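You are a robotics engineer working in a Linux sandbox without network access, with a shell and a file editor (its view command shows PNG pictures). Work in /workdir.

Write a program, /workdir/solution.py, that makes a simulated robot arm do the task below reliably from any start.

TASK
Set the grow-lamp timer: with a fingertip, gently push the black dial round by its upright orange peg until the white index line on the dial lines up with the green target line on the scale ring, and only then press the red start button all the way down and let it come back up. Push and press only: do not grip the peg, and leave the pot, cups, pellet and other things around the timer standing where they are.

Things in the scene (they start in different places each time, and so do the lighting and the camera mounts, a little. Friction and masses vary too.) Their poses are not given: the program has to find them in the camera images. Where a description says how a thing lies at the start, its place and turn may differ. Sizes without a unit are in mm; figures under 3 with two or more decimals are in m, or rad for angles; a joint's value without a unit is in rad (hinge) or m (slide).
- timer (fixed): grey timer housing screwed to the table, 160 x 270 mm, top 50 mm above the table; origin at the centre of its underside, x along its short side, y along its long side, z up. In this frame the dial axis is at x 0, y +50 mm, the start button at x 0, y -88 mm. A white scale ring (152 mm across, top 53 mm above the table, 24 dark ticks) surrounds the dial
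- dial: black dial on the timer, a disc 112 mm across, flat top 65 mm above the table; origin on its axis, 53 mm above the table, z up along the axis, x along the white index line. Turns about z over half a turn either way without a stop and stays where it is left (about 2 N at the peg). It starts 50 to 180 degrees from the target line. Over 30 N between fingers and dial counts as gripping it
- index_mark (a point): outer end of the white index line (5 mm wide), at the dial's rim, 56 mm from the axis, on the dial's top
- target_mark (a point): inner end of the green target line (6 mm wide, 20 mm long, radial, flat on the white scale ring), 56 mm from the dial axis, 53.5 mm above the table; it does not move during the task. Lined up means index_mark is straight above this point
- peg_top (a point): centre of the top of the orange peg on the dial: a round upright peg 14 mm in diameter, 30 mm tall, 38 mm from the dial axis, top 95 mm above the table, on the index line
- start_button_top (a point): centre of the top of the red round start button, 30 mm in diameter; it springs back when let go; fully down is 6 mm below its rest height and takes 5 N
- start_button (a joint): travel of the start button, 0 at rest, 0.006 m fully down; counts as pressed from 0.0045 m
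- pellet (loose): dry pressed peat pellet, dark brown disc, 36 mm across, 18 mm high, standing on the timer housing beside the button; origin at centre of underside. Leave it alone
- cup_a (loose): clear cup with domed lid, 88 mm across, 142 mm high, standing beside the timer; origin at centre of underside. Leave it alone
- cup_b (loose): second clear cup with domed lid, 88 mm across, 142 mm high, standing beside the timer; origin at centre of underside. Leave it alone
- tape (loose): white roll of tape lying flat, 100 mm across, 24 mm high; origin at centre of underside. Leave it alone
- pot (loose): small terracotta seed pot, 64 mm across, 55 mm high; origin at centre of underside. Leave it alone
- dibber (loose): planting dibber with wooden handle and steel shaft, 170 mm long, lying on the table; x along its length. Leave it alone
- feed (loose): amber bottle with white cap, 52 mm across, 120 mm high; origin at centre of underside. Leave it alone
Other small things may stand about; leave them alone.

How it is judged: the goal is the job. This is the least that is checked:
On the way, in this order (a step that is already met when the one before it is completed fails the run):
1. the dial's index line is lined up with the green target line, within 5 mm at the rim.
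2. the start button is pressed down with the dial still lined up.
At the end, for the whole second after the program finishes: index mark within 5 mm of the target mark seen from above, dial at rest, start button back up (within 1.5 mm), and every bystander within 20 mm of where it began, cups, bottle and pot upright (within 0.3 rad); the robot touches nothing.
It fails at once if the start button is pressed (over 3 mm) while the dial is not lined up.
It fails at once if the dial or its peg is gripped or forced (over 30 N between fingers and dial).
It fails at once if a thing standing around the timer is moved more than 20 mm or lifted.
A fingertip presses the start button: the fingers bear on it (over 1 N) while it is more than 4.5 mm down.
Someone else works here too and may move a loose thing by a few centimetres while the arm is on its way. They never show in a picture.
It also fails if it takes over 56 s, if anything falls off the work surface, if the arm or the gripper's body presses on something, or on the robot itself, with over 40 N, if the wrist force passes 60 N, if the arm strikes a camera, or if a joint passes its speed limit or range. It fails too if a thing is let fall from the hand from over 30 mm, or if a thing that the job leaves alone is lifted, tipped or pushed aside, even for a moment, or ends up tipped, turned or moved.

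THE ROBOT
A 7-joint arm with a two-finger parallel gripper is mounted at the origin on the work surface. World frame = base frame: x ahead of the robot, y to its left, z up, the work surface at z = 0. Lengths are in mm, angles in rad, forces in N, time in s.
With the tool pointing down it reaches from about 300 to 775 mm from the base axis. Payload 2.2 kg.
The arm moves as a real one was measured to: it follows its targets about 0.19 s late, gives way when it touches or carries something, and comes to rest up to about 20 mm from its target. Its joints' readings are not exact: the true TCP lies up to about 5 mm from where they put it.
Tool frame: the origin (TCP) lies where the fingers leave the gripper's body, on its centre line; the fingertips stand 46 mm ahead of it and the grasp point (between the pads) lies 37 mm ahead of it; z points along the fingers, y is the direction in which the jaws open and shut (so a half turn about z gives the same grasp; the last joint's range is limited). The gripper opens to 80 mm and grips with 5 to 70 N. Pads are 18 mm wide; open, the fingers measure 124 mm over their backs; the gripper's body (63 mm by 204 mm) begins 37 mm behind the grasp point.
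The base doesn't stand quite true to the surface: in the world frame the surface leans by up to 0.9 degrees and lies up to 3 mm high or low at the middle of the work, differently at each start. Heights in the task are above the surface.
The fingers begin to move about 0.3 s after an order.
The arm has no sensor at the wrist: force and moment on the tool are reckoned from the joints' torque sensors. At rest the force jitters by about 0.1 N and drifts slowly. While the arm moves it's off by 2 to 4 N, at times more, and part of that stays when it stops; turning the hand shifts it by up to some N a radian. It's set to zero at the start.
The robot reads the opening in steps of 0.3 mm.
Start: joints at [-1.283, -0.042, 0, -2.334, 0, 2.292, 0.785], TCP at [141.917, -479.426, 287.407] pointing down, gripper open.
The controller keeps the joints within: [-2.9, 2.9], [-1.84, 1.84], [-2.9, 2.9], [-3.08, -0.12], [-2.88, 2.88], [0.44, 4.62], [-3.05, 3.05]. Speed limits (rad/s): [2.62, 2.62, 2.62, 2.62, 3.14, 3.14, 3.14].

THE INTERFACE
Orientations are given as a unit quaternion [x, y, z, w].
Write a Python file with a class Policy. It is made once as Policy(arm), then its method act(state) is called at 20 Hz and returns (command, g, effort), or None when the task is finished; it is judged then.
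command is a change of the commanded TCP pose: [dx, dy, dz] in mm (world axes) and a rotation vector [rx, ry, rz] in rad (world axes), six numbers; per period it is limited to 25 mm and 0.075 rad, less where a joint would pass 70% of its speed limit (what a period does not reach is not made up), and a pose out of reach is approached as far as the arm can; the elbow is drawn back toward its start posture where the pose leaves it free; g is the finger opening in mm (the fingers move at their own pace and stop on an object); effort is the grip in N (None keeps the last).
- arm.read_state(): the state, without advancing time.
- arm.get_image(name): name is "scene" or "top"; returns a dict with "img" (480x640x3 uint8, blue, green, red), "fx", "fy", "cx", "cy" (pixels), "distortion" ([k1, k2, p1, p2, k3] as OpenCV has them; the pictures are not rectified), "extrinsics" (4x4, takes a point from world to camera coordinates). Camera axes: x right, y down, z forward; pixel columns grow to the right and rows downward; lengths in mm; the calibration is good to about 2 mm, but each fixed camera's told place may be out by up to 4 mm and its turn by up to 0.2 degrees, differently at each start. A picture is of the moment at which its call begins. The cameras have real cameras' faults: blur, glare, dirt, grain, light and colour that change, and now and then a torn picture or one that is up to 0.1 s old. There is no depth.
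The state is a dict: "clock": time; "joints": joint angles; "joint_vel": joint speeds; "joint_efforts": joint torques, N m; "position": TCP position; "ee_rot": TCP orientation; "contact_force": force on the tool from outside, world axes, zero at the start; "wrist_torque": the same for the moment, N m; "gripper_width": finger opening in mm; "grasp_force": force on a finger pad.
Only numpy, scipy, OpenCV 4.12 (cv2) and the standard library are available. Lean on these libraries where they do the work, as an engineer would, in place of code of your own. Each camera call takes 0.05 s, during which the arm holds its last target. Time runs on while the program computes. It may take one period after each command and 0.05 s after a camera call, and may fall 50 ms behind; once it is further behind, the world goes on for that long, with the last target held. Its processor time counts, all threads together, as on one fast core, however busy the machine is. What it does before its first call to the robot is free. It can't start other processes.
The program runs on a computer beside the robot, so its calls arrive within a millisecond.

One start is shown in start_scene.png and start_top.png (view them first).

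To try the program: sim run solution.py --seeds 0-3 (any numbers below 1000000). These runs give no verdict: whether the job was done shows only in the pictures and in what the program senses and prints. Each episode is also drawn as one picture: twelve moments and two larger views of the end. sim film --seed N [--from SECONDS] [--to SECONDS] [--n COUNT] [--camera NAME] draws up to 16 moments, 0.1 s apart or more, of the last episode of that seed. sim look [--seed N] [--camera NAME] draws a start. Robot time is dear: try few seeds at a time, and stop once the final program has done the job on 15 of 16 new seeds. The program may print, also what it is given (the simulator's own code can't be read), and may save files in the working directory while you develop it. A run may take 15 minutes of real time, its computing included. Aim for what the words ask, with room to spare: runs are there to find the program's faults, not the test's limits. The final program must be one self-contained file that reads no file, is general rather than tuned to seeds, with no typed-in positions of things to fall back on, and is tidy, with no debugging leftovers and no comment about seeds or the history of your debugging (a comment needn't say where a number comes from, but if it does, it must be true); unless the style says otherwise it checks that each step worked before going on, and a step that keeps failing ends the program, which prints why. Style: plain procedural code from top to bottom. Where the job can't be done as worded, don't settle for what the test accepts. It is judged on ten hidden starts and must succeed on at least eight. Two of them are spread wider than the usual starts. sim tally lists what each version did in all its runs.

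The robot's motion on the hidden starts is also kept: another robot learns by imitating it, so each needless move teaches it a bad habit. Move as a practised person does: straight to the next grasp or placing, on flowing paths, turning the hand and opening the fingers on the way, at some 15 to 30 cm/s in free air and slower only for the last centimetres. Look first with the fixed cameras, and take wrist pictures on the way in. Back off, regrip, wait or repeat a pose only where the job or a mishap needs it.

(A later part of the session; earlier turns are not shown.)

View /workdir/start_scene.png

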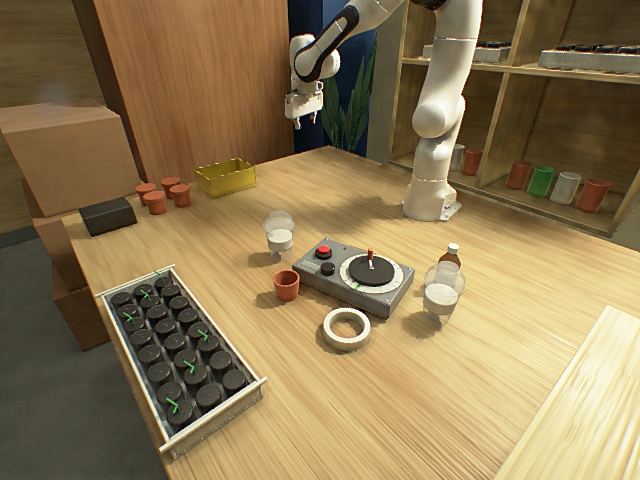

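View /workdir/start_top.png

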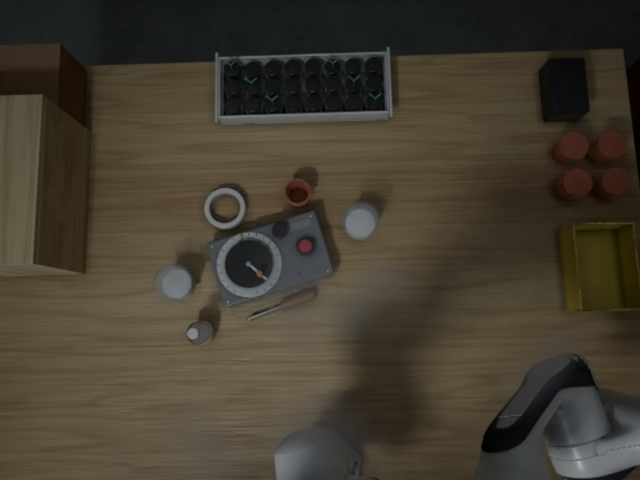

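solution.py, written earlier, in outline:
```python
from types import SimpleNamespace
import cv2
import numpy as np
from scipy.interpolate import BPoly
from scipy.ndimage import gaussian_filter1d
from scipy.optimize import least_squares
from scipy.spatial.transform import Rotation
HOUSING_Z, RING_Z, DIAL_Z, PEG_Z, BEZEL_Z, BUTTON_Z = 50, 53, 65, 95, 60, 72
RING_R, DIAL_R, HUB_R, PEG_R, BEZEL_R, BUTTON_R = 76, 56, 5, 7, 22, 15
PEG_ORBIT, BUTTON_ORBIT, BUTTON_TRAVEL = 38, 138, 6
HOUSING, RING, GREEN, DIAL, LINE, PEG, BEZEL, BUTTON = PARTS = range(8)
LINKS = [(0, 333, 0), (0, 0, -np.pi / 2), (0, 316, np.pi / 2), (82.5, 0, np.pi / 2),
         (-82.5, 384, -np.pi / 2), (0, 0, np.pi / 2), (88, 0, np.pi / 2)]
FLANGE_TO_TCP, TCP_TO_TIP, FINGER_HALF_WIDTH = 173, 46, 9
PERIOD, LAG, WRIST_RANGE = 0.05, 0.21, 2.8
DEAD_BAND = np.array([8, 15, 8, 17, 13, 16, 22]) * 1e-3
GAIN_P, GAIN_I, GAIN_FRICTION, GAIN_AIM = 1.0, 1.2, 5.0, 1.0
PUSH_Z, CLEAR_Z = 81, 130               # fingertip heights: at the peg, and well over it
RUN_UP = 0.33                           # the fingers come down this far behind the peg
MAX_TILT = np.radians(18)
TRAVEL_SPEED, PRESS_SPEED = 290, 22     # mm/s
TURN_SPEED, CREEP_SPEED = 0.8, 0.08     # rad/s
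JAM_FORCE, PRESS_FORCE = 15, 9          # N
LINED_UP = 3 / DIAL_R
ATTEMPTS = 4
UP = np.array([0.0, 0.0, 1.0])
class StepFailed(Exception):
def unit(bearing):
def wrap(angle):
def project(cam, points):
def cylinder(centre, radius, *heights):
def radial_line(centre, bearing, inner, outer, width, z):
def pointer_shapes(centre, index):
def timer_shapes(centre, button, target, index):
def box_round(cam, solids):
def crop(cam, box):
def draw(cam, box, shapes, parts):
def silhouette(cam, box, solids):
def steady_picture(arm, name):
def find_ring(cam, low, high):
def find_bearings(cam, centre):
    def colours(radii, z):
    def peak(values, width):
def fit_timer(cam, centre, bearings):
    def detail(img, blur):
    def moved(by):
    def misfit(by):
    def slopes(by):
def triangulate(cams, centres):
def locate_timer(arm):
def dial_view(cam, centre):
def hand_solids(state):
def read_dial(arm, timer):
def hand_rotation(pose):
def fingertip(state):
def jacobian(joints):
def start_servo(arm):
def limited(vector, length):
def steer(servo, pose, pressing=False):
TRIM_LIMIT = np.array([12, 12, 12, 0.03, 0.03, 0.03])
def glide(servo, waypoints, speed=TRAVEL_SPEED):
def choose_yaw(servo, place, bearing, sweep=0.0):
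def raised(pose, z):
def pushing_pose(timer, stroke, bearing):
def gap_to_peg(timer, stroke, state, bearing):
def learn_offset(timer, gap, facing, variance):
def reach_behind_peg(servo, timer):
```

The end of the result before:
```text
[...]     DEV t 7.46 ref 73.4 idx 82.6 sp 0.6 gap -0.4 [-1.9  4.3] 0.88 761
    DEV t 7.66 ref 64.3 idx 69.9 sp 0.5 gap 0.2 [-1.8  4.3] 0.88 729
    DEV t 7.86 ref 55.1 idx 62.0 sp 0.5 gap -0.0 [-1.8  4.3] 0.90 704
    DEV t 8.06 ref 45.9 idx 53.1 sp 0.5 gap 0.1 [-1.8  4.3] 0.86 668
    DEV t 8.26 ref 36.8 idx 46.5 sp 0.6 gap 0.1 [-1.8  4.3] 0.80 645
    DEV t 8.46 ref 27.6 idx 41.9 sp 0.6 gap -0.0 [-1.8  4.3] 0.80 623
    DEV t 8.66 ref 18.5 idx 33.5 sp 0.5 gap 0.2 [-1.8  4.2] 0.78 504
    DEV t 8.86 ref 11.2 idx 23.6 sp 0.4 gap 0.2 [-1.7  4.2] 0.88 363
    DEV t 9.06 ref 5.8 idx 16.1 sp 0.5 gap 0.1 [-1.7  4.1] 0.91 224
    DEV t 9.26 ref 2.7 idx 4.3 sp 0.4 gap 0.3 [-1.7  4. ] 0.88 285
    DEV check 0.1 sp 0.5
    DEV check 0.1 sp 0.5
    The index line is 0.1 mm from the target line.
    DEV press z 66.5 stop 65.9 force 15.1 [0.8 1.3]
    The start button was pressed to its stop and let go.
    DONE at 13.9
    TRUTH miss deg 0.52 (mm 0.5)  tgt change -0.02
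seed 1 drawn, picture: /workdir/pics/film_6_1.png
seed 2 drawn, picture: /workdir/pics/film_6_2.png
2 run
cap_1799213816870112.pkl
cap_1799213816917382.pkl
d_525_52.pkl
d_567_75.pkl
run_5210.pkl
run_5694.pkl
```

```bash
cd /workdir; cat > show2.py <<'E'
import pickle,sys
from solution import *
np.set_printoptions(suppress=True,linewidth=200,precision=1)
rows=[]
for f in sys.argv[2:]:
    d=pickle.load(open(f,'rb')); c=d['t0']['centre']+70*UP
    if sys.argv[1]!='0':
      for l in d['log'][::int(sys.argv[1])]:
        if l['tag']=='run': break
        print('%.2f'%l['clock'],l['tag'][:6],l['ref'][:3],np.degrees(l['ref'][3:]),'tip',l['tip'],'r %.1f'%np.hypot(*(l['tip']+l['offset']-c)[:2]),'F',l['contact_force'],'c',l['c'][:3],'q7 %.2f'%l['joints'][6])
    S=[i for i in d['imgs'] if i[0]=='scene'][3:-0 or None]
    ims=[]
    for k in np.r_[np.linspace(0,len(S)-5,4).astype(int),len(S)-3,len(S)-1]:
        cam=S[k][2]; u,v=project(cam,c).astype(int)
        ims.append(cv2.resize(cam['img'][v-55:v+35,u-50:u+50],None,fx=3,fy=3,interpolation=cv2.INTER_CUBIC))
    rows+=[cv2.hconcat(ims)]
cv2.imwrite('z.png',cv2.vconcat(rows))
E
python3 show2.py 3 data/d_525_52.pkl data/d_567_75.pkl
```

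View /workdir/z.png

```text
0.46 reach_ [ 142.  -478.6  239.5] [-163.4   -0. ] tip [ 141.8 -478.9  239.5] r 654.6 F [-0.3  0.  -0.3] c [ 1.4  2.4 -0. ] q7 0.79
0.61 reach_ [ 144.7 -475.   239.5] [-161.8   -0. ] tip [ 141.8 -478.8  239.4] r 654.5 F [ 0.7 -0.4 -0.1] c [1.5 0.8 0.5] q7 0.79
0.76 reach_ [ 150.3 -467.6  239.5] [-158.6   -0.1] tip [ 145.6 -476.6  237.6] r 650.5 F [-1.   1.3 -1.9] c [1.  3.2 0.7] q7 0.77
0.91 reach_ [ 158.6 -456.7  239.5] [-153.8   -0.2] tip [ 152.5 -473.   236.4] r 643.5 F [1.1 2.3 0.9] c [2.6 4.8 0.2] q7 0.75
1.06 reach_ [ 169.2 -442.7  239.5] [-147.6   -0.3] tip [ 157.3 -465.2  237.1] r 634.4 F [ 0.  -0.6 -0.8] c [ 4.7  5.5 -0.4] q7 0.70
1.21 reach_ [ 181.8 -426.1  239.5] [-140.3   -0.4] tip [ 165.7 -451.9  238.2] r 618.7 F [0.2 0.3 0.5] c [ 4.2  5.4 -0.3] q7 0.62
1.36 reach_ [ 195.9 -407.5  239.4] [-132.2   -0.5] tip [ 179.8 -434.9  238.3] r 596.6 F [-0.2  2.5  0.9] c [3.8 6.1 0. ] q7 0.54
1.51 reach_ [ 211.  -387.6  239.2] [-123.4   -0.7] tip [ 193.7 -417.1  237.5] r 574.1 F [ 1.4  1.9 -0.5] c [5.3 7.  0.2] q7 0.44
1.66 reach_ [ 226.6 -367.1  239. ] [-114.4   -0.8] tip [ 206.4 -398.4  237.2] r 551.5 F [ 1.8  2.4 -1.8] c [ 5.7  7.2 -0.2] q7 0.33
1.81 reach_ [ 242.2 -346.5  238.6] [-105.3   -1. ] tip [ 222.  -377.9  237.7] r 525.7 F [ 0.5  3.5 -0.3] c [ 4.4  6.9 -0.6] q7 0.22
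1.96 reach_ [ 257.8 -325.9  238. ] [-96.3  -1.1] tip [ 239.1 -355.6  237.3] r 497.7 F [1.6 4.9 0.4] c [ 4.3  6.8 -0.4] q7 0.12
2.11 reach_ [ 273.5 -305.3  237.3] [-87.3  -1.3] tip [ 253.3 -334.2  235.5] r 472.0 F [3.3 4.1 1.6] c [ 5.3  7.5 -0.2] q7 0.01
2.26 reach_ [ 289.1 -284.7  236.4] [-78.2  -1.4] tip [ 266.8 -313.8  233.5] r 447.6 F [ 2.   6.4 -1.3] c [5.6 6.8 0. ] q7 -0.09
2.41 reach_ [ 304.7 -264.1  235.2] [-69.2  -1.6] tip [ 282.6 -292.2  232.8] r 420.8 F [ 0.   8.5 -0.3] c [ 4.6  6.5 -0.7] q7 -0.19
2.56 reach_ [ 320.3 -243.6  233.7] [-60.1  -1.8] tip [ 299.2 -271.1  232.8] r 394.0 F [1.5 7.9 0. ] c [ 5.   6.7 -0.8] q7 -0.28
2.71 reach_ [ 335.9 -223.   231.9] [-51.1  -1.9] tip [ 313.3 -250.7  231.3] r 369.2 F [0.5 9.1 0.4] c [ 5.7  7.  -2.2] q7 -0.38
2.86 reach_ [ 351.5 -202.5  229.7] [-42.1  -2.1] tip [ 327.  -230.   229.8] r 344.4 F [ 0.6  7.7 -0.8] c [8.3 4.7 0.7] q7 -0.48
3.01 reach_ [ 367.1 -181.9  226.9] [-33.1  -2.2] tip [ 340.7 -207.5  227.3] r 318.1 F [-1.8 10.   1.9] c [6.9 5.3 0.1] q7 -0.57
3.16 reach_ [ 382.6 -161.4  223.6] [-24.   -2.4] tip [ 359.5 -189.1  229. ] r 292.2 F [-0.4  6.7 -0.5] c [ 3.3  8.7 -3.8] q7 -0.67
3.31 reach_ [ 398.2 -140.9  219.6] [-15.   -2.5] tip [ 378.6 -171.2  230.9] r 266.8 F [-2.7  9.8  0.7] c [ 5.1  7.4 -2.1] q7 -0.76
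3.46 reach_ [ 413.7 -120.4  214.7] [-6.1 -2.7] tip [ 390.6 -148.1  223.2] r 240.9 F [-3.1  8.2  1.5] c [6.3 6.1 0. ] q7 -0.85
3.61 reach_ [ 429.  -100.3  208.8] [ 2.8 -2.8] tip [ 405.2 -126.4  216.3] r 214.8 F [-4.  10.2 -1.3] c [ 5.   7.1 -2.2] q7 -0.94
3.76 reach_ [443.8 -80.7 201.6] [11.4 -3. ] tip [ 421.9 -107.7  214.1] r 189.9 F [-5.3 11.  -2.2] c [ 4.5  7.4 -3.9] q7 -1.03
3.91 reach_ [458.  -62.1 193.2] [19.6 -3.1] tip [436.7 -88.2 209.2] r 165.5 F [-4.6  8.5  1. ] c [ 4.8  6.3 -3. ] q7 -1.12
4.06 reach_ [471.1 -44.7 183.2] [27.2 -3.2] tip [450.1 -67.5 199.1] r 140.8 F [-5.5  8.2 -0.9] c [ 4.5  5.4 -2.7] q7 -1.20
4.21 reach_ [483.1 -29.  171.6] [34.1 -3.4] tip [463.7 -49.1 188.9] r 118.0 F [-5.7  8.4 -2.3] c [ 3.6  5.5 -4.3] q7 -1.28
4.36 reach_ [493.5 -15.3 158.1] [40.1 -3.5] tip [476.8 -33.8 179.7] r 98.2 F [-5.7  7.9 -1.2] c [ 2.8  2.6 -5.5] q7 -1.35
4.51 reach_ [501.9  -4.1 142.7] [45.  -3.5] tip [487.7 -20.  167.6] r 80.9 F [-7.1  7.3 -1.2] c [ 2.8  3.9 -5.4] q7 -1.41
4.66 reach_ [508.1   4.1 126.1] [48.6 -3.6] tip [496.3 -10.2 151.9] r 68.3 F [-7.6  7.5  0. ] c [ 1.9  3.3 -5.4] q7 -1.45
4.81 reach_ [511.9   9.  109.6] [50.8 -3.6] tip [504.1   0.1 135.2] r 55.8 F [-6.4  6.9  1.6] c [ 0.6  0.6 -5.4] q7 -1.49
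4.96 reach_ [513.6  11.3  95.6] [51.8 -3.7] tip [509.8   9.6 118.5] r 44.9 F [-6.7  6.2  0. ] c [ 0.2 -0.3 -4.4] q7 -1.50
5.11 reach_ [514.1  11.9  85.9] [52.1 -3.7] tip [512.2  12.4 102.3] r 41.5 F [-7.2  7.8  2.4] c [ 0.1  0.7 -2.3] q7 -1.51
5.26 reach_ [514.2  12.   81.2] [52.1 -3.7] tip [513.2  11.   88.9] r 42.5 F [-6.9  7.1  0.3] c [-0.1  0.8 -0.5] q7 -1.51
5.41 push_p [513.9  12.1  80.8] [51.8 -3.8] tip [514.   11.7  81.2] r 41.6 F [-7.2  5.2  1.9] c [-1.1 -0.7  1.2] q7 -1.51
5.61 push_p [510.3  13.3  80.8] [46.4 -5.2] tip [514.8  12.5  79.6] r 40.7 F [-8.4  7.4  0.2] c [0.  1.2 3.1] q7 -1.51
5.81 push_p [504.4  16.1  80.8] [37.4 -7.8] tip [515.2   8.7  80.6] r 44.2 F [-7.3  6.  -1.5] c [-2.1  2.1 -0.8] q7 -1.43
6.01 push_p [499.   19.8  80.8] [ 28.2 -10.6] tip [508.8  14.7  83.5] r 40.5 F [-5.   7.3 -0.9] c [-1.5 -0.5 -4.9] q7 -1.27
6.21 push_p [497.6  19.4  80.8] [ 19.  -13.5] tip [499.6  19.8  82.6] r 39.4 F [-2.9  7.7  2.5] c [0.7 1.5 0.6] q7 -1.11
6.41 push_p [493.5  24.3  80.8] [  9.9 -16.4] tip [491.6  18.   77.7] r 46.5 F [-3.5  9.3  0.7] c [0.4 2.1 1.2] q7 -0.99
6.61 push_p [490.6  30.4  80.8] [  0.7 -18. ] tip [491.   19.6  77.9] r 46.2 F [-4.7  6.2 -1.3] c [-2.1  1.9  0.7] q7 -0.87
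6.81 push_p [489.1  37.1  80.8] [ -8.5 -18. ] tip [487.5  26.1  78.3] r 46.7 F [-3.   7.6  1.8] c [-1.   0.4  0.8] q7 -0.76
7.01 push_p [488.6  44.   80.8] [-17.6 -18. ] tip [486.2  35.5  78.5] r 45.1 F [-5.7  5.6  0. ] c [-3.5  0.3  0.1] q7 -0.65
7.21 push_p [489.2  50.9  80.8] [-26.8 -18. ] tip [488.4  42.9  78.7] r 42.2 F [-6.   6.3  1.7] c [-0.9  1.1  0.1] q7 -0.54
7.41 push_p [490.5  57.6  80.8] [-36. -18.] tip [488.7  49.3  78.7] r 42.0 F [-3.8  7.4  0.8] c [0.2 1.1 0.1] q7 -0.42
7.61 push_p [492.9  64.   80.8] [-45.1 -18. ] tip [489.8  56.4  78.7] r 42.0 F [-2.6  8.  -2. ] c [0.1 0.8 0.1] q7 -0.31
7.81 push_p [496.1  69.9  80.8] [-54.3 -18. ] tip [492.1  63.   78.6] r 41.8 F [-1.9  7.  -0.3] c [0.4 0.9 0.1] q7 -0.20
8.01 push_p [499.9  75.2  80.8] [-63.5 -18. ] tip [495.   68.7  78.6] r 41.5 F [-1.3  7.4 -1.5] c [0.6 0.9 0.1] q7 -0.09
8.21 push_p [504.5  79.8  80.8] [-72.6 -18. ] tip [498.9  74.   78.6] r 41.1 F [-1.3  7.8 -1.5] c [0.6 0.7 0.1] q7 0.02
8.41 push_p [509.8  83.7  80.8] [-81.8 -18. ] tip [503.7  78.7  78.6] r 40.8 F [-0.8  7.7 -2.1] c [0.7 0.7 0.1] q7 0.14
8.61 push_p [515.7  86.6  80.8] [-91. -18.] tip [508.9  82.4  78.6] r 40.6 F [-1.2  7.1 -1.3] c [0.9 0.5 0.1] q7 0.25
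8.81 push_p [521.8  88.6  80.8] [-100.1  -18. ] tip [514.5  85.3  78.7] r 40.3 F [-1.   4.  -0.5] c [ 0.6  0.3 -1. ] q7 0.37
9.01 push_p [527.3  89.5  80.8] [-107.9  -18. ] tip [519.6  87.2  79.1] r 40.4 F [ 1.9  3.1 -2.3] c [ 0.5  0.1 -2. ] q7 0.50
9.21 push_p [532.1  89.7  80.8] [-114.7  -18. ] tip [522.6  88.5  79. ] r 40.9 F [-0.8  4.1  1.5] c [ 1.8 -0.1  0.2] q7 0.61
9.41 push_p [536.1  89.4  80.8] [-120.3  -18. ] tip [526.6  89.2  78.8] r 40.9 F [-0.2  4.4  0.6] c [1.7 0.1 0.9] q7 0.71
9.61 push_p [538.7  89.   80.8] [-124.1  -18. ] tip [531.8  89.   78.9] r 40.4 F [-0.8  3.8  1.6] c [1.8 0.2 1.1] q7 0.80
9.81 push_p [540.3  88.8  80.8] [-126.5  -18. ] tip [535.6  88.5  79.3] r 40.1 F [-2.2  3.4 -1. ] c [1.4 0.3 0.9] q7 0.87
10.01 leave_ [534.4  93.3  84.9] [-127.  -18.] tip [540.8  88.2  81.8] r 40.7 F [-0.2  2.8 -0.9] c [-3.7 -5.1  1.9] q7 0.92
10.16 leave_ [533.3  89.2 108.4] [-128.1  -17.4] tip [541.8  92.6  83.4] r 45.3 F [2.6 0.6 0.4] c [-1.1 -3.7  8.6] q7 0.93
10.31 leave_ [537.3  71.3 130.7] [-131.7  -15.5] tip [539.6  95.4  89.5] r 47.5 F [ 2.1  4.1 -1.6] c [ 3.7 -7.   8.4] q7 0.98
10.46 leave_ [543.2  47.3 143. ] [-136.3  -13.1] tip [540.5  86.6 112.2] r 39.2 F [ 2.6  4.4 -1.7] c [ 8.4 -7.5  7.9] q7 1.11
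10.61 leave_ [549.6  21.8 148.3] [-141.2  -10.5] tip [546.5  64.2 142.5] r 22.2 F [ 2.7  1.1 -1.3] c [ 1.7 -7.6 -5.4] q7 1.27
10.76 leave_ [556.   -4.1 148.7] [-146.1   -7.9] tip [554.2  36.3 162.8] r 26.8 F [2.  2.3 1.4] c [ 3.2 -9.7 -0.7] q7 1.41
10.91 leave_ [562.4 -29.7 144.8] [-151.    -5.3] tip [552.4  11.8 157.3] r 42.9 F [-0.9  3.7 -0.6] c [ 4.  -9.7 -1. ] q7 1.53
11.06 leave_ [568.5 -54.  135.9] [-155.7   -2.8] tip [557.2 -16.5 146.8] r 70.5 F [ 0.8  4.  -0. ] c [ 2.  -6.1 -1.6] q7 1.62
11.21 leave_ [573.3 -73.1 121.1] [-159.3   -0.9] tip [565.7 -45.9 140.8] r 100.9 F [ 1.1  0.6 -0.8] c [ 1.  -4.4 -7. ] q7 1.68
11.36 leave_ [575.3 -81.  102.1] [-160.9   -0.1] tip [571.3 -66.7 134.7] r 122.5 F [ 2.5  0.7 -0.1] c [ 0.5 -1.8 -8.3] q7 1.74
11.51 leave_ [575.5 -81.7  89.8] [-161.   -0.] tip [576.2 -75.5 119.2] r 132.4 F [2.2 1.2 0.4] c [-0.6 -1.  -3. ] q7 1.78
11.71 check_ [575.5 -81.7  87.8] [-161.   -0.] tip [578.3 -79.   91.7] r 136.4 F [ 1.1  0.4 -0.7] c [-2.2  0.8  6.1] q7 1.80
11.91 press_ [575.5 -81.7  84.5] [-161.   -0.] tip [578.4 -81.2  82.5] r 138.5 F [1.7 0.5 0.5] c [-0.8  0.2 -1.5] q7 1.80
12.06 press_ [575.5 -81.7  81.2] [-161.   -0.] tip [578.5 -80.   82.2] r 137.4 F [ 0.8 -0.1  1.6] c [-0.6 -0.6 -1.5] q7 1.80
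12.21 press_ [575.5 -81.7  77.9] [-161.   -0.] tip [578.2 -79.2  81.5] r 136.5 F [1.7 1.1 0.7] c [-0.3 -0.1 -1.4] q7 1.80
12.36 press_ [575.5 -81.7  74.6] [-161.   -0.] tip [576.2 -80.6  79.3] r 137.2 F [0.9 0.5 0.7] c [ 0.6  0.6 -1.1] q7 1.80
12.51 press_ [575.5 -81.7  71.3] [-161.   -0.] tip [575.3 -81.5  75.6] r 137.7 F [0.8 2.2 3.1] c [ 0.4  0.  -0.8] q7 1.80
12.66 press_ [575.5 -81.7  68. ] [-161.   -0.] tip [575.7 -80.6  72. ] r 137.0 F [-1.5  1.9  3.8] c [ 0.5 -0.3 -0.6] q7 1.80
12.81 press_ [575.5 -81.7  64.7] [-161.   -0.] tip [575.7 -80.7  71. ] r 137.1 F [-2.5  2.   3.5] c [ 0.6 -0.  -0.6] q7 1.80
12.96 press_ [575.5 -81.7  61.4] [-161.   -0.] tip [575.7 -80.7  70.5] r 137.1 F [-1.7  1.9  3.8] c [ 0.6 -0.1 -0.6] q7 1.80
13.11 press_ [575.5 -81.7  58.1] [-161.   -0.] tip [575.8 -80.7  69.3] r 137.1 F [-3.   1.3  4.4] c [ 0.2 -0.1 -0.9] q7 1.80
13.26 press_ [575.5 -81.7  54.8] [-161.   -0.] tip [575.7 -80.7  67.9] r 137.1 F [-3.4  2.6  5.6] c [ 0.   0.  -1.1] q7 1.81
13.41 press_ [575.5 -81.7  51.5] [-161.   -0.] tip [575.7 -80.7  66.7] r 137.1 F [-5.7  1.4 11.1] c [ 0.   0.  -1.1] q7 1.81
13.56 press_ [575.5 -81.7  54.5] [-161.   -0.] tip [575.7 -80.7  66.6] r 137.1 F [-5.5  2.6 14.8] c [-1.5  1.  11.4] q7 1.81
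13.71 press_ [575.5 -81.7  69.7] [-161.   -0.] tip [575.8 -80.7  66.8] r 137.2 F [-6.1  2.6  9.8] c [-4.5 -0.2  1.9] q7 1.82
13.86 press_ [575.5 -81.7  86. ] [-161.   -0.] tip [575.6 -80.7  66.8] r 137.1 F [0.1 3.4 4.1] c [-0.1 -0.9  9.7] q7 1.82
14.01 press_ [575.5 -81.7 102.4] [-161.   -0.] tip [575.7 -80.8  70.8] r 137.2 F [0.9 2.4 1. ] c [-0.1 -0.5  7.8] q7 1.83
14.16 press_ [575.5 -81.7 115.7] [-161.   -0.] tip [576.6 -82.6  87.5] r 139.2 F [ 0.3  2.3 -0.7] c [-0.3  3.   3.6] q7 1.83
14.31 press_ [575.5 -81.7 120. ] [-161.   -0.] tip [577.9 -84.5 110.9] r 141.4 F [ 1.4  0.6 -0. ] c [-0.5  0.2 -2.7] q7 1.83
0.46 reach_ [ 142.1 -478.5  239.5] [-163.4   -0. ] tip [ 141.8 -478.9  239.5] r 698.5 F [ 0.2 -0.2 -0.2] c [ 1.6  2.7 -0. ] q7 0.79
0.61 reach_ [ 145.3 -474.2  239.5] [-161.8   -0. ] tip [ 141.8 -478.8  239.4] r 698.4 F [ 1.  -0.5 -0.4] c [1.8 0.9 0.6] q7 0.79
0.76 reach_ [ 151.9 -465.5  239.5] [-158.7   -0.1] tip [ 146.2 -476.5  237.5] r 693.9 F [-1.2 -1.2  0.9] c [1.4 3.9 0.7] q7 0.77
0.91 reach_ [ 161.7 -452.6  239.5] [-154.1   -0.1] tip [ 153.5 -471.9  236.2] r 685.8 F [ 0.8 -2.  -1.9] c [3.3 5.6 0.2] q7 0.75
1.06 reach_ [ 174.2 -436.   239.5] [-148.2   -0.2] tip [ 159.6 -462.3  237. ] r 674.5 F [-1.  -2.2  1.3] c [ 5.3  6.3 -0.5] q7 0.71
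1.21 reach_ [ 188.9 -416.6  239.4] [-141.3   -0.3] tip [ 170.3 -446.5  238.3] r 655.4 F [-1.  -0.3 -0.1] c [ 4.7  6.4 -0.4] q7 0.64
1.36 reach_ [ 205.3 -394.9  239.3] [-133.6   -0.4] tip [ 186.5 -426.8  238.3] r 630.0 F [ 1.1 -2.4 -0.6] c [4.6 7.1 0.1] q7 0.57
1.51 reach_ [ 222.6 -372.   239.1] [-125.4   -0.6] tip [ 202.1 -406.   237.3] r 603.9 F [-0.4 -1.4 -1.1] c [6.1 7.9 0.2] q7 0.49
1.66 reach_ [ 240.3 -348.7  238.8] [-117.1   -0.7] tip [ 217.2 -384.2  237.1] r 577.5 F [-1.3 -1.8 -1.2] c [ 6.2  8.  -0.3] q7 0.39
1.81 reach_ [ 257.9 -325.4  238.3] [-108.8   -0.8] tip [ 235.2 -360.4  237.7] r 547.6 F [-0.  -1.3 -1.9] c [ 5.1  7.5 -0.6] q7 0.31
1.96 reach_ [ 275.5 -302.1  237.6] [-100.5   -0.9] tip [ 253.9 -335.4  237.4] r 516.4 F [-0.5 -0.2  0.6] c [ 5.4  7.5 -0.3] q7 0.22
2.11 reach_ [ 293.2 -278.8  236.7] [-92.1  -1.1] tip [ 269.9 -311.8  235.9] r 488.0 F [-1.3 -0.3 -0.9] c [ 6.2  8.2 -0.2] q7 0.14
2.26 reach_ [ 310.8 -255.5  235.5] [-83.8  -1.2] tip [ 285.9 -289.1  234.6] r 460.2 F [-0.4 -1.1 -0.1] c [ 5.8  8.  -0.5] q7 0.05
2.41 reach_ [ 328.4 -232.2  234.1] [-75.5  -1.3] tip [ 304.2 -264.9  233.6] r 429.8 F [-0.5  0.2 -0.4] c [ 5.4  7.2 -0.5] q7 -0.02
2.56 reach_ [ 346.  -208.9  232.2] [-67.2  -1.4] tip [ 321.8 -240.4  232.3] r 399.7 F [0.1 1.2 0.5] c [ 6.4  7.2 -3.1] q7 -0.10
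2.71 reach_ [ 363.6 -185.6  229.9] [-58.9  -1.6] tip [ 337.  -217.2  231.4] r 372.1 F [-1.5  0.2  0.3] c [11.   5.4  3.9] q7 -0.18
2.86 reach_ [ 381.2 -162.4  227. ] [-50.6  -1.7] tip [ 352.3 -194.1  229.5] r 344.5 F [-1.7  0.9 -1.8] c [ 6.1  8.3 -1.3] q7 -0.26
3.01 reach_ [ 398.8 -139.2  223.5] [-42.3  -1.8] tip [ 374.4 -172.7  231.8] r 314.0 F [-2.7  0.8 -1.2] c [ 4.4  8.3 -3. ] q7 -0.33
3.16 reach_ [ 416.3 -116.   219.2] [-34.1  -1.9] tip [ 392.7 -148.5  229.1] r 283.6 F [-2.1  1.2  1.2] c [ 6.1  6.9 -1. ] q7 -0.40
3.31 reach_ [433.8 -92.9 213.9] [-25.8  -2. ] tip [ 407.3 -123.6  221.7] r 255.1 F [-3.2 -0.2  0.9] c [ 6.7  7.8 -1. ] q7 -0.48
3.46 reach_ [451.  -70.1 207.4] [-17.7  -2.2] tip [ 424.4 -101.5  217.4] r 227.1 F [-1.  -0.2  0.2] c [ 5.6  8.2 -3.1] q7 -0.56
3.61 reach_ [467.6 -48.2 199.5] [-9.9 -2.3] tip [442.6 -78.5 214.3] r 197.8 F [-2.9  0.7 -0.3] c [ 5.2  7.4 -3.7] q7 -0.63
3.76 reach_ [483.3 -27.4 190.1] [-2.5 -2.4] tip [459.  -55.4 206.8] r 169.5 F [-3.7 -0.1  1. ] c [ 5.4  6.8 -2.9] q7 -0.70
3.91 reach_ [497.8  -8.3 178.9] [ 4.3 -2.5] tip [474.2 -33.9 196.1] r 143.2 F [-3.8  2.1  0.6] c [ 4.8  6.5 -3.6] q7 -0.76
4.06 reach_ [510.6   8.6 165.7] [10.4 -2.6] tip [489.6 -14.2 186. ] r 118.3 F [-2.8  0.9  0. ] c [ 3.7  2.9 -5.2] q7 -0.82
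4.21 reach_ [521.3  22.8 150.5] [15.4 -2.7] tip [503.5   2.8 175.1] r 96.3 F [-3.9  1.8  0.9] c [ 3.3  5.1 -5.8] q7 -0.88
4.36 reach_ [529.5  33.6 133.5] [19.3 -2.7] tip [514.7  14.8 160.5] r 79.9 F [-3.2 -0.   1.7] c [ 2.5  4.3 -5.7] q7 -0.92
4.51 reach_ [534.8  40.6 115.9] [21.8 -2.7] tip [524.3  28.3 143. ] r 63.5 F [-4.9 -0.5  1.6] c [ 1.2  1.  -5.6] q7 -0.96
4.66 reach_ [537.4  44.  100.3] [23.  -2.8] tip [531.6  40.7 125. ] r 49.5 F [-3.8  1.1  0.2] c [ 0.3 -0.1 -4.9] q7 -0.98
4.81 reach_ [538.3  45.2  88.7] [23.4 -2.8] tip [535.7  44.7 107.7] r 43.7 F [-2.7  1.6  0.6] c [ 0.   1.  -3.1] q7 -0.99
4.96 reach_ [538.5  45.4  82.2] [23.5 -2.8] tip [537.5  43.9  92.7] r 43.1 F [-3.7 -0.1 -0. ] c [-0.1  0.9 -1. ] q7 -1.00
5.11 reach_ [538.5  45.5  80.9] [23.5 -2.8] tip [538.2  45.2  82.8] r 41.6 F [-2.5 -0.2  0.7] c [ 0.2 -0.7  1.5] q7 -1.00
5.31 push_p [536.5  47.5  80.9] [19.6 -3.8] tip [539.   46.4  79.5] r 40.2 F [-3.6  1.2  1. ] c [-1.1  1.6  1.4] q7 -1.00
5.51 push_p [532.7  52.3  80.9] [11.  -6.1] tip [537.6  43.3  78.5] r 43.4 F [-3.6  0.3 -0.6] c [-2.3  5.7 -3.5] q7 -0.95
5.71 push_p [529.5  58.   80.9] [ 1.9 -8.9] tip [531.   50.5  78.3] r 43.7 F [-2.7 -2.1 -0.2] c [2.  0.4 0.3] q7 -0.84
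5.91 push_p [527.6  60.3  80.9] [ -7.3 -11.7] tip [527.2  56.3  79. ] r 42.8 F [-2.7  0.5 -1. ] c [ 0.5 -0.1 -0.1] q7 -0.69
6.11 push_p [526.1  66.6  80.9] [-16.5 -14.6] tip [525.2  57.8  79.3] r 44.0 F [-1.9 -1.1 -0. ] c [ 0.7  1.  -0.2] q7 -0.58
6.31 push_p [526.   73.2  80.9] [-25.6 -17.4] tip [523.2  63.4  79.5] r 44.6 F [-2.5 -3.  -0.5] c [ 1.1  1.9 -0.3] q7 -0.47
6.51 push_p [527.   79.7  80.9] [-34.8 -18. ] tip [522.6  71.5  79.7] r 44.7 F [-6.3 -2.5  2.1] c [-5.9  0.7 -2. ] q7 -0.37
6.71 push_p [528.9  86.1  80.9] [-44. -18.] tip [523.8  78.2  79.7] r 44.1 F [-2.5 -1.2 -3.3] c [1.7 2.7 2.8] q7 -0.26
6.91 push_p [532.1  92.   80.9] [-53.1 -18. ] tip [528.5  85.2  79.8] r 41.7 F [-7.4  0.8 -0.9] c [-1.4  1.   0.4] q7 -0.14
7.11 push_p [536.4  97.3  80.9] [-62.3 -18. ] tip [534.1  93.4  79.5] r 40.8 F [-4.2  0.6  0.8] c [1.1 1.  0.1] q7 -0.02
7.31 push_p [541.4 102.   80.9] [-71.5 -18. ] tip [535.8  96.7  79.7] r 41.7 F [-4.   0.3  0.5] c [3.  2.6 0.1] q7 0.09
7.51 push_p [546.9 105.9  80.9] [-80.6 -18. ] tip [541.  101.9  79.7] r 41.6 F [-4.1 -0.7 -0.4] c [1.3 0.6 0.1] q7 0.21
7.71 push_p [552.6 108.9  80.9] [-89.8 -18. ] tip [547.5 106.2  79.8] r 41.1 F [-2.5  0.8 -0.6] c [1.5 1.2 0.1] q7 0.33
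7.91 push_p [558.9 111.   80.9] [-99. -18.] tip [552.6 108.9  79.9] r 41.2 F [-2.5 -0.6 -0.6] c [2.1 1.  0.1] q7 0.45
8.11 push_p [565.4 112.1  80.9] [-108.1  -18. ] tip [558.3 111.   80. ] r 41.3 F [-2.3 -0.  -0.5] c [ 1.4  0.5 -2.9] q7 0.58
8.31 push_p [571.9 112.1  80.9] [-117.3  -18. ] tip [562.6 112.3  80. ] r 41.7 F [-2.2  0.9 -1.8] c [ 1.2 -0.1 -6.1] q7 0.72
8.51 push_p [578.5 111.1  80.9] [-126.5  -18. ] tip [566.3 112.9  79.3] r 42.0 F [-3.   2.3  2.1] c [ 3.7 -0.5  0.8] q7 0.87
8.71 push_p [584.1 109.3  80.9] [-134.8  -18. ] tip [572.7 112.3  77.1] r 41.5 F [-2.6  1.8  0.5] c [ 3.7 -0.3  2.4] q7 1.02
8.91 push_p [588.2 107.5  80.9] [-141.1  -18. ] tip [578.9 111.   77.5] r 41.2 F [-0.6  1.4 -2.6] c [ 4.5 -0.1  2.4] q7 1.17
9.11 push_p [590.9 105.9  80.9] [-145.4  -18. ] tip [584.5 108.9  78.4] r 40.9 F [-3.1  2.1 -2.8] c [2.6 0.8 1.7] q7 1.30
9.31 leave_ [589.3 109.1  81.4] [-146.8  -18. ] tip [591.7 105.4  81.8] r 41.1 F [-3.1  0.9 -2.1] c [-15.7   6.   -1.1] q7 1.39
9.46 leave_ [585.1 111.4  99.8] [-147.5  -17.7] tip [593.9 106.1  83.5] r 43.0 F [-0.8 -2.4  1.6] c [-1.9 -0.5  8.1] q7 1.43
9.61 leave_ [580.8  98.2 124. ] [-151.1  -16.3] tip [592.5 111.2  85.7] r 46.4 F [ 1.1 -0.  -0.3] c [-2.2 -6.1 11.9] q7 1.47
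9.76 leave_ [574.8  76.7 139.1] [-156.8  -14.1] tip [590.1 109.6 101.9] r 43.9 F [-1.   1.6 -2.4] c [-1.7 -7.9  3.9] q7 1.58
9.91 leave_ [568.5  53.3 146.5] [-162.9  -11.7] tip [587.3  92.2 130.9] r 28.0 F [ 1.  -0.7 -0.4] c [-2.9 -7.5 -0.5] q7 1.73
10.06 leave_ [562.1  29.4 149. ] [-169.1   -9.3] tip [579.1  63.  150. ] r 13.4 F [-0.3 -0.2  0.7] c [-1.1 -5.9 -1.2] q7 1.88
10.21 leave_ [555.7   5.4 147.8] [-175.3   -6.9] tip [566.6  36.9 150.8] r 34.5 F [ 0.1 -0.6  1.1] c [ 0.2 -8.   1.4] q7 2.01
10.36 leave_ [549.4 -18.4 142.7] [-181.5   -4.5] tip [557.5  15.3 145.7] r 57.2 F [ 0.4 -1.3  0.2] c [ 0.6 -8.3 -4.7] q7 2.12
10.51 leave_ [543.5 -40.3 133.2] [-187.1   -2.3] tip [550.9 -10.1 143.8] r 83.4 F [0.1 0.3 0.4] c [-1.4 -4.8 -5. ] q7 2.20
10.66 leave_ [539.2 -56.6 118. ] [-191.4   -0.6] tip [547.3 -33.8 142.7] r 107.3 F [1.  0.8 1.7] c [-0.5 -4.9 -7.2] q7 2.26
10.81 leave_ [537.5 -62.7  99.6] [-193.   -0.] tip [543.  -50.  132.8] r 124.1 F [ 0.9 -1.8  0.3] c [-0.  -2.1 -5.9] q7 2.32
10.96 leave_ [537.4 -63.1  89. ] [-193.1   -0. ] tip [539.3 -60.1 113.9] r 134.6 F [ 0.5 -2.6  2.2] c [-0.   0.5 -2.4] q7 2.34
11.16 check_ [537.4 -63.1  87.9] [-193.1   -0. ] tip [539.6 -65.5  90.3] r 139.9 F [ 1.1 -1.8 -0.1] c [-1.6  1.6  6.7] q7 2.34
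11.36 press_ [537.4 -63.1  84.6] [-193.1   -0. ] tip [540.9 -62.   85. ] r 136.2 F [-1.3 -2.   0.2] c [-1.6 -0.9 -1.6] q7 2.34
11.51 press_ [537.4 -63.1  81.3] [-193.1   -0. ] tip [540.9 -62.4  84.6] r 136.6 F [-0.1 -2.7 -0.2] c [-0.7  0.6 -1.7] q7 2.34
11.66 press_ [537.4 -63.1  78. ] [-193.1   -0. ] tip [538.  -64.8  82.2] r 139.6 F [ 0.7 -2.8  0.5] c [ 0.8  0.8 -1.2] q7 2.34
11.81 press_ [537.4 -63.1  74.7] [-193.1   -0. ] tip [535.8 -63.6  78.4] r 138.9 F [ 1.2 -2.   1.5] c [ 0.7 -0.7 -0.8] q7 2.34
11.96 press_ [537.4 -63.1  71.4] [-193.1   -0. ] tip [536.9 -61.2  74.8] r 136.3 F [ 0.5 -1.7  1. ] c [ 0.3 -0.7 -0.7] q7 2.34
12.11 press_ [537.4 -63.1  68.1] [-193.1   -0. ] tip [537.2 -61.   71.9] r 136.0 F [-1.1 -0.4  0.8] c [ 0.8 -0.1 -0.5] q7 2.34
12.26 press_ [537.4 -63.1  64.8] [-193.1   -0. ] tip [537.3 -61.1  71.3] r 136.1 F [-2.1 -0.1  1.5] c [ 0.8 -0.1 -0.5] q7 2.34
12.41 press_ [537.4 -63.1  61.5] [-193.1   -0. ] tip [537.8 -61.6  71. ] r 136.4 F [-2.2 -0.9  2.7] c [ 0.6  0.1 -0.5] q7 2.35
12.56 press_ [537.4 -63.1  58.2] [-193.1   -0. ] tip [538.2 -61.8  70. ] r 136.6 F [-2.8 -0.6  3.3] c [-0.  -0.  -1.1] q7 2.36
12.71 press_ [537.4 -63.1  54.9] [-193.1   -0. ] tip [538.2 -61.8  68.6] r 136.5 F [-3.6 -1.4  5.7] c [ 0.   0.  -1.1] q7 2.36
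12.86 press_ [537.4 -63.1  51.6] [-193.1   -0. ] tip [538.2 -61.7  66.9] r 136.5 F [-4.4 -1.6  6.5] c [ 0.  -0.  -1.1] q7 2.36
13.01 press_ [537.4 -63.1  50.5] [-193.1   -0. ] tip [538.2 -61.8  66.5] r 136.5 F [-8.9 -0.2 15. ] c [ 0.2  0.5 -3.4] q7 2.37
13.16 press_ [537.4 -63.1  63.3] [-193.1   -0. ] tip [538.3 -61.7  66.5] r 136.5 F [-10.1  -1.2  16.7] c [-4.9 -2.2  2. ] q7 2.37
13.31 press_ [537.4 -63.1  79.8] [-193.1   -0. ] tip [538.2 -61.9  66.6] r 136.7 F [-4.4  1.8  8.7] c [-0.2 -0.7  5.4] q7 2.38
13.46 press_ [537.4 -63.1  96.3] [-193.1   -0. ] tip [538.1 -62.3  68.2] r 137.1 F [-1.6  1.9  3.3] c [-0.1  0.1  9.9] q7 2.39
13.61 press_ [537.4 -63.1 111.5] [-193.1   -0. ] tip [537.6 -66.   79.5] r 140.8 F [ 0.2 -0.8 -2.6] c [0.2 2.2 4.4] q7 2.40
13.76 press_ [537.4 -63.1 119.6] [-193.1   -0. ] tip [538.4 -71.  101.6] r 145.5 F [ 1.1 -2.7 -2.1] c [-0.4  3.  -0.3] q7 2.40
```

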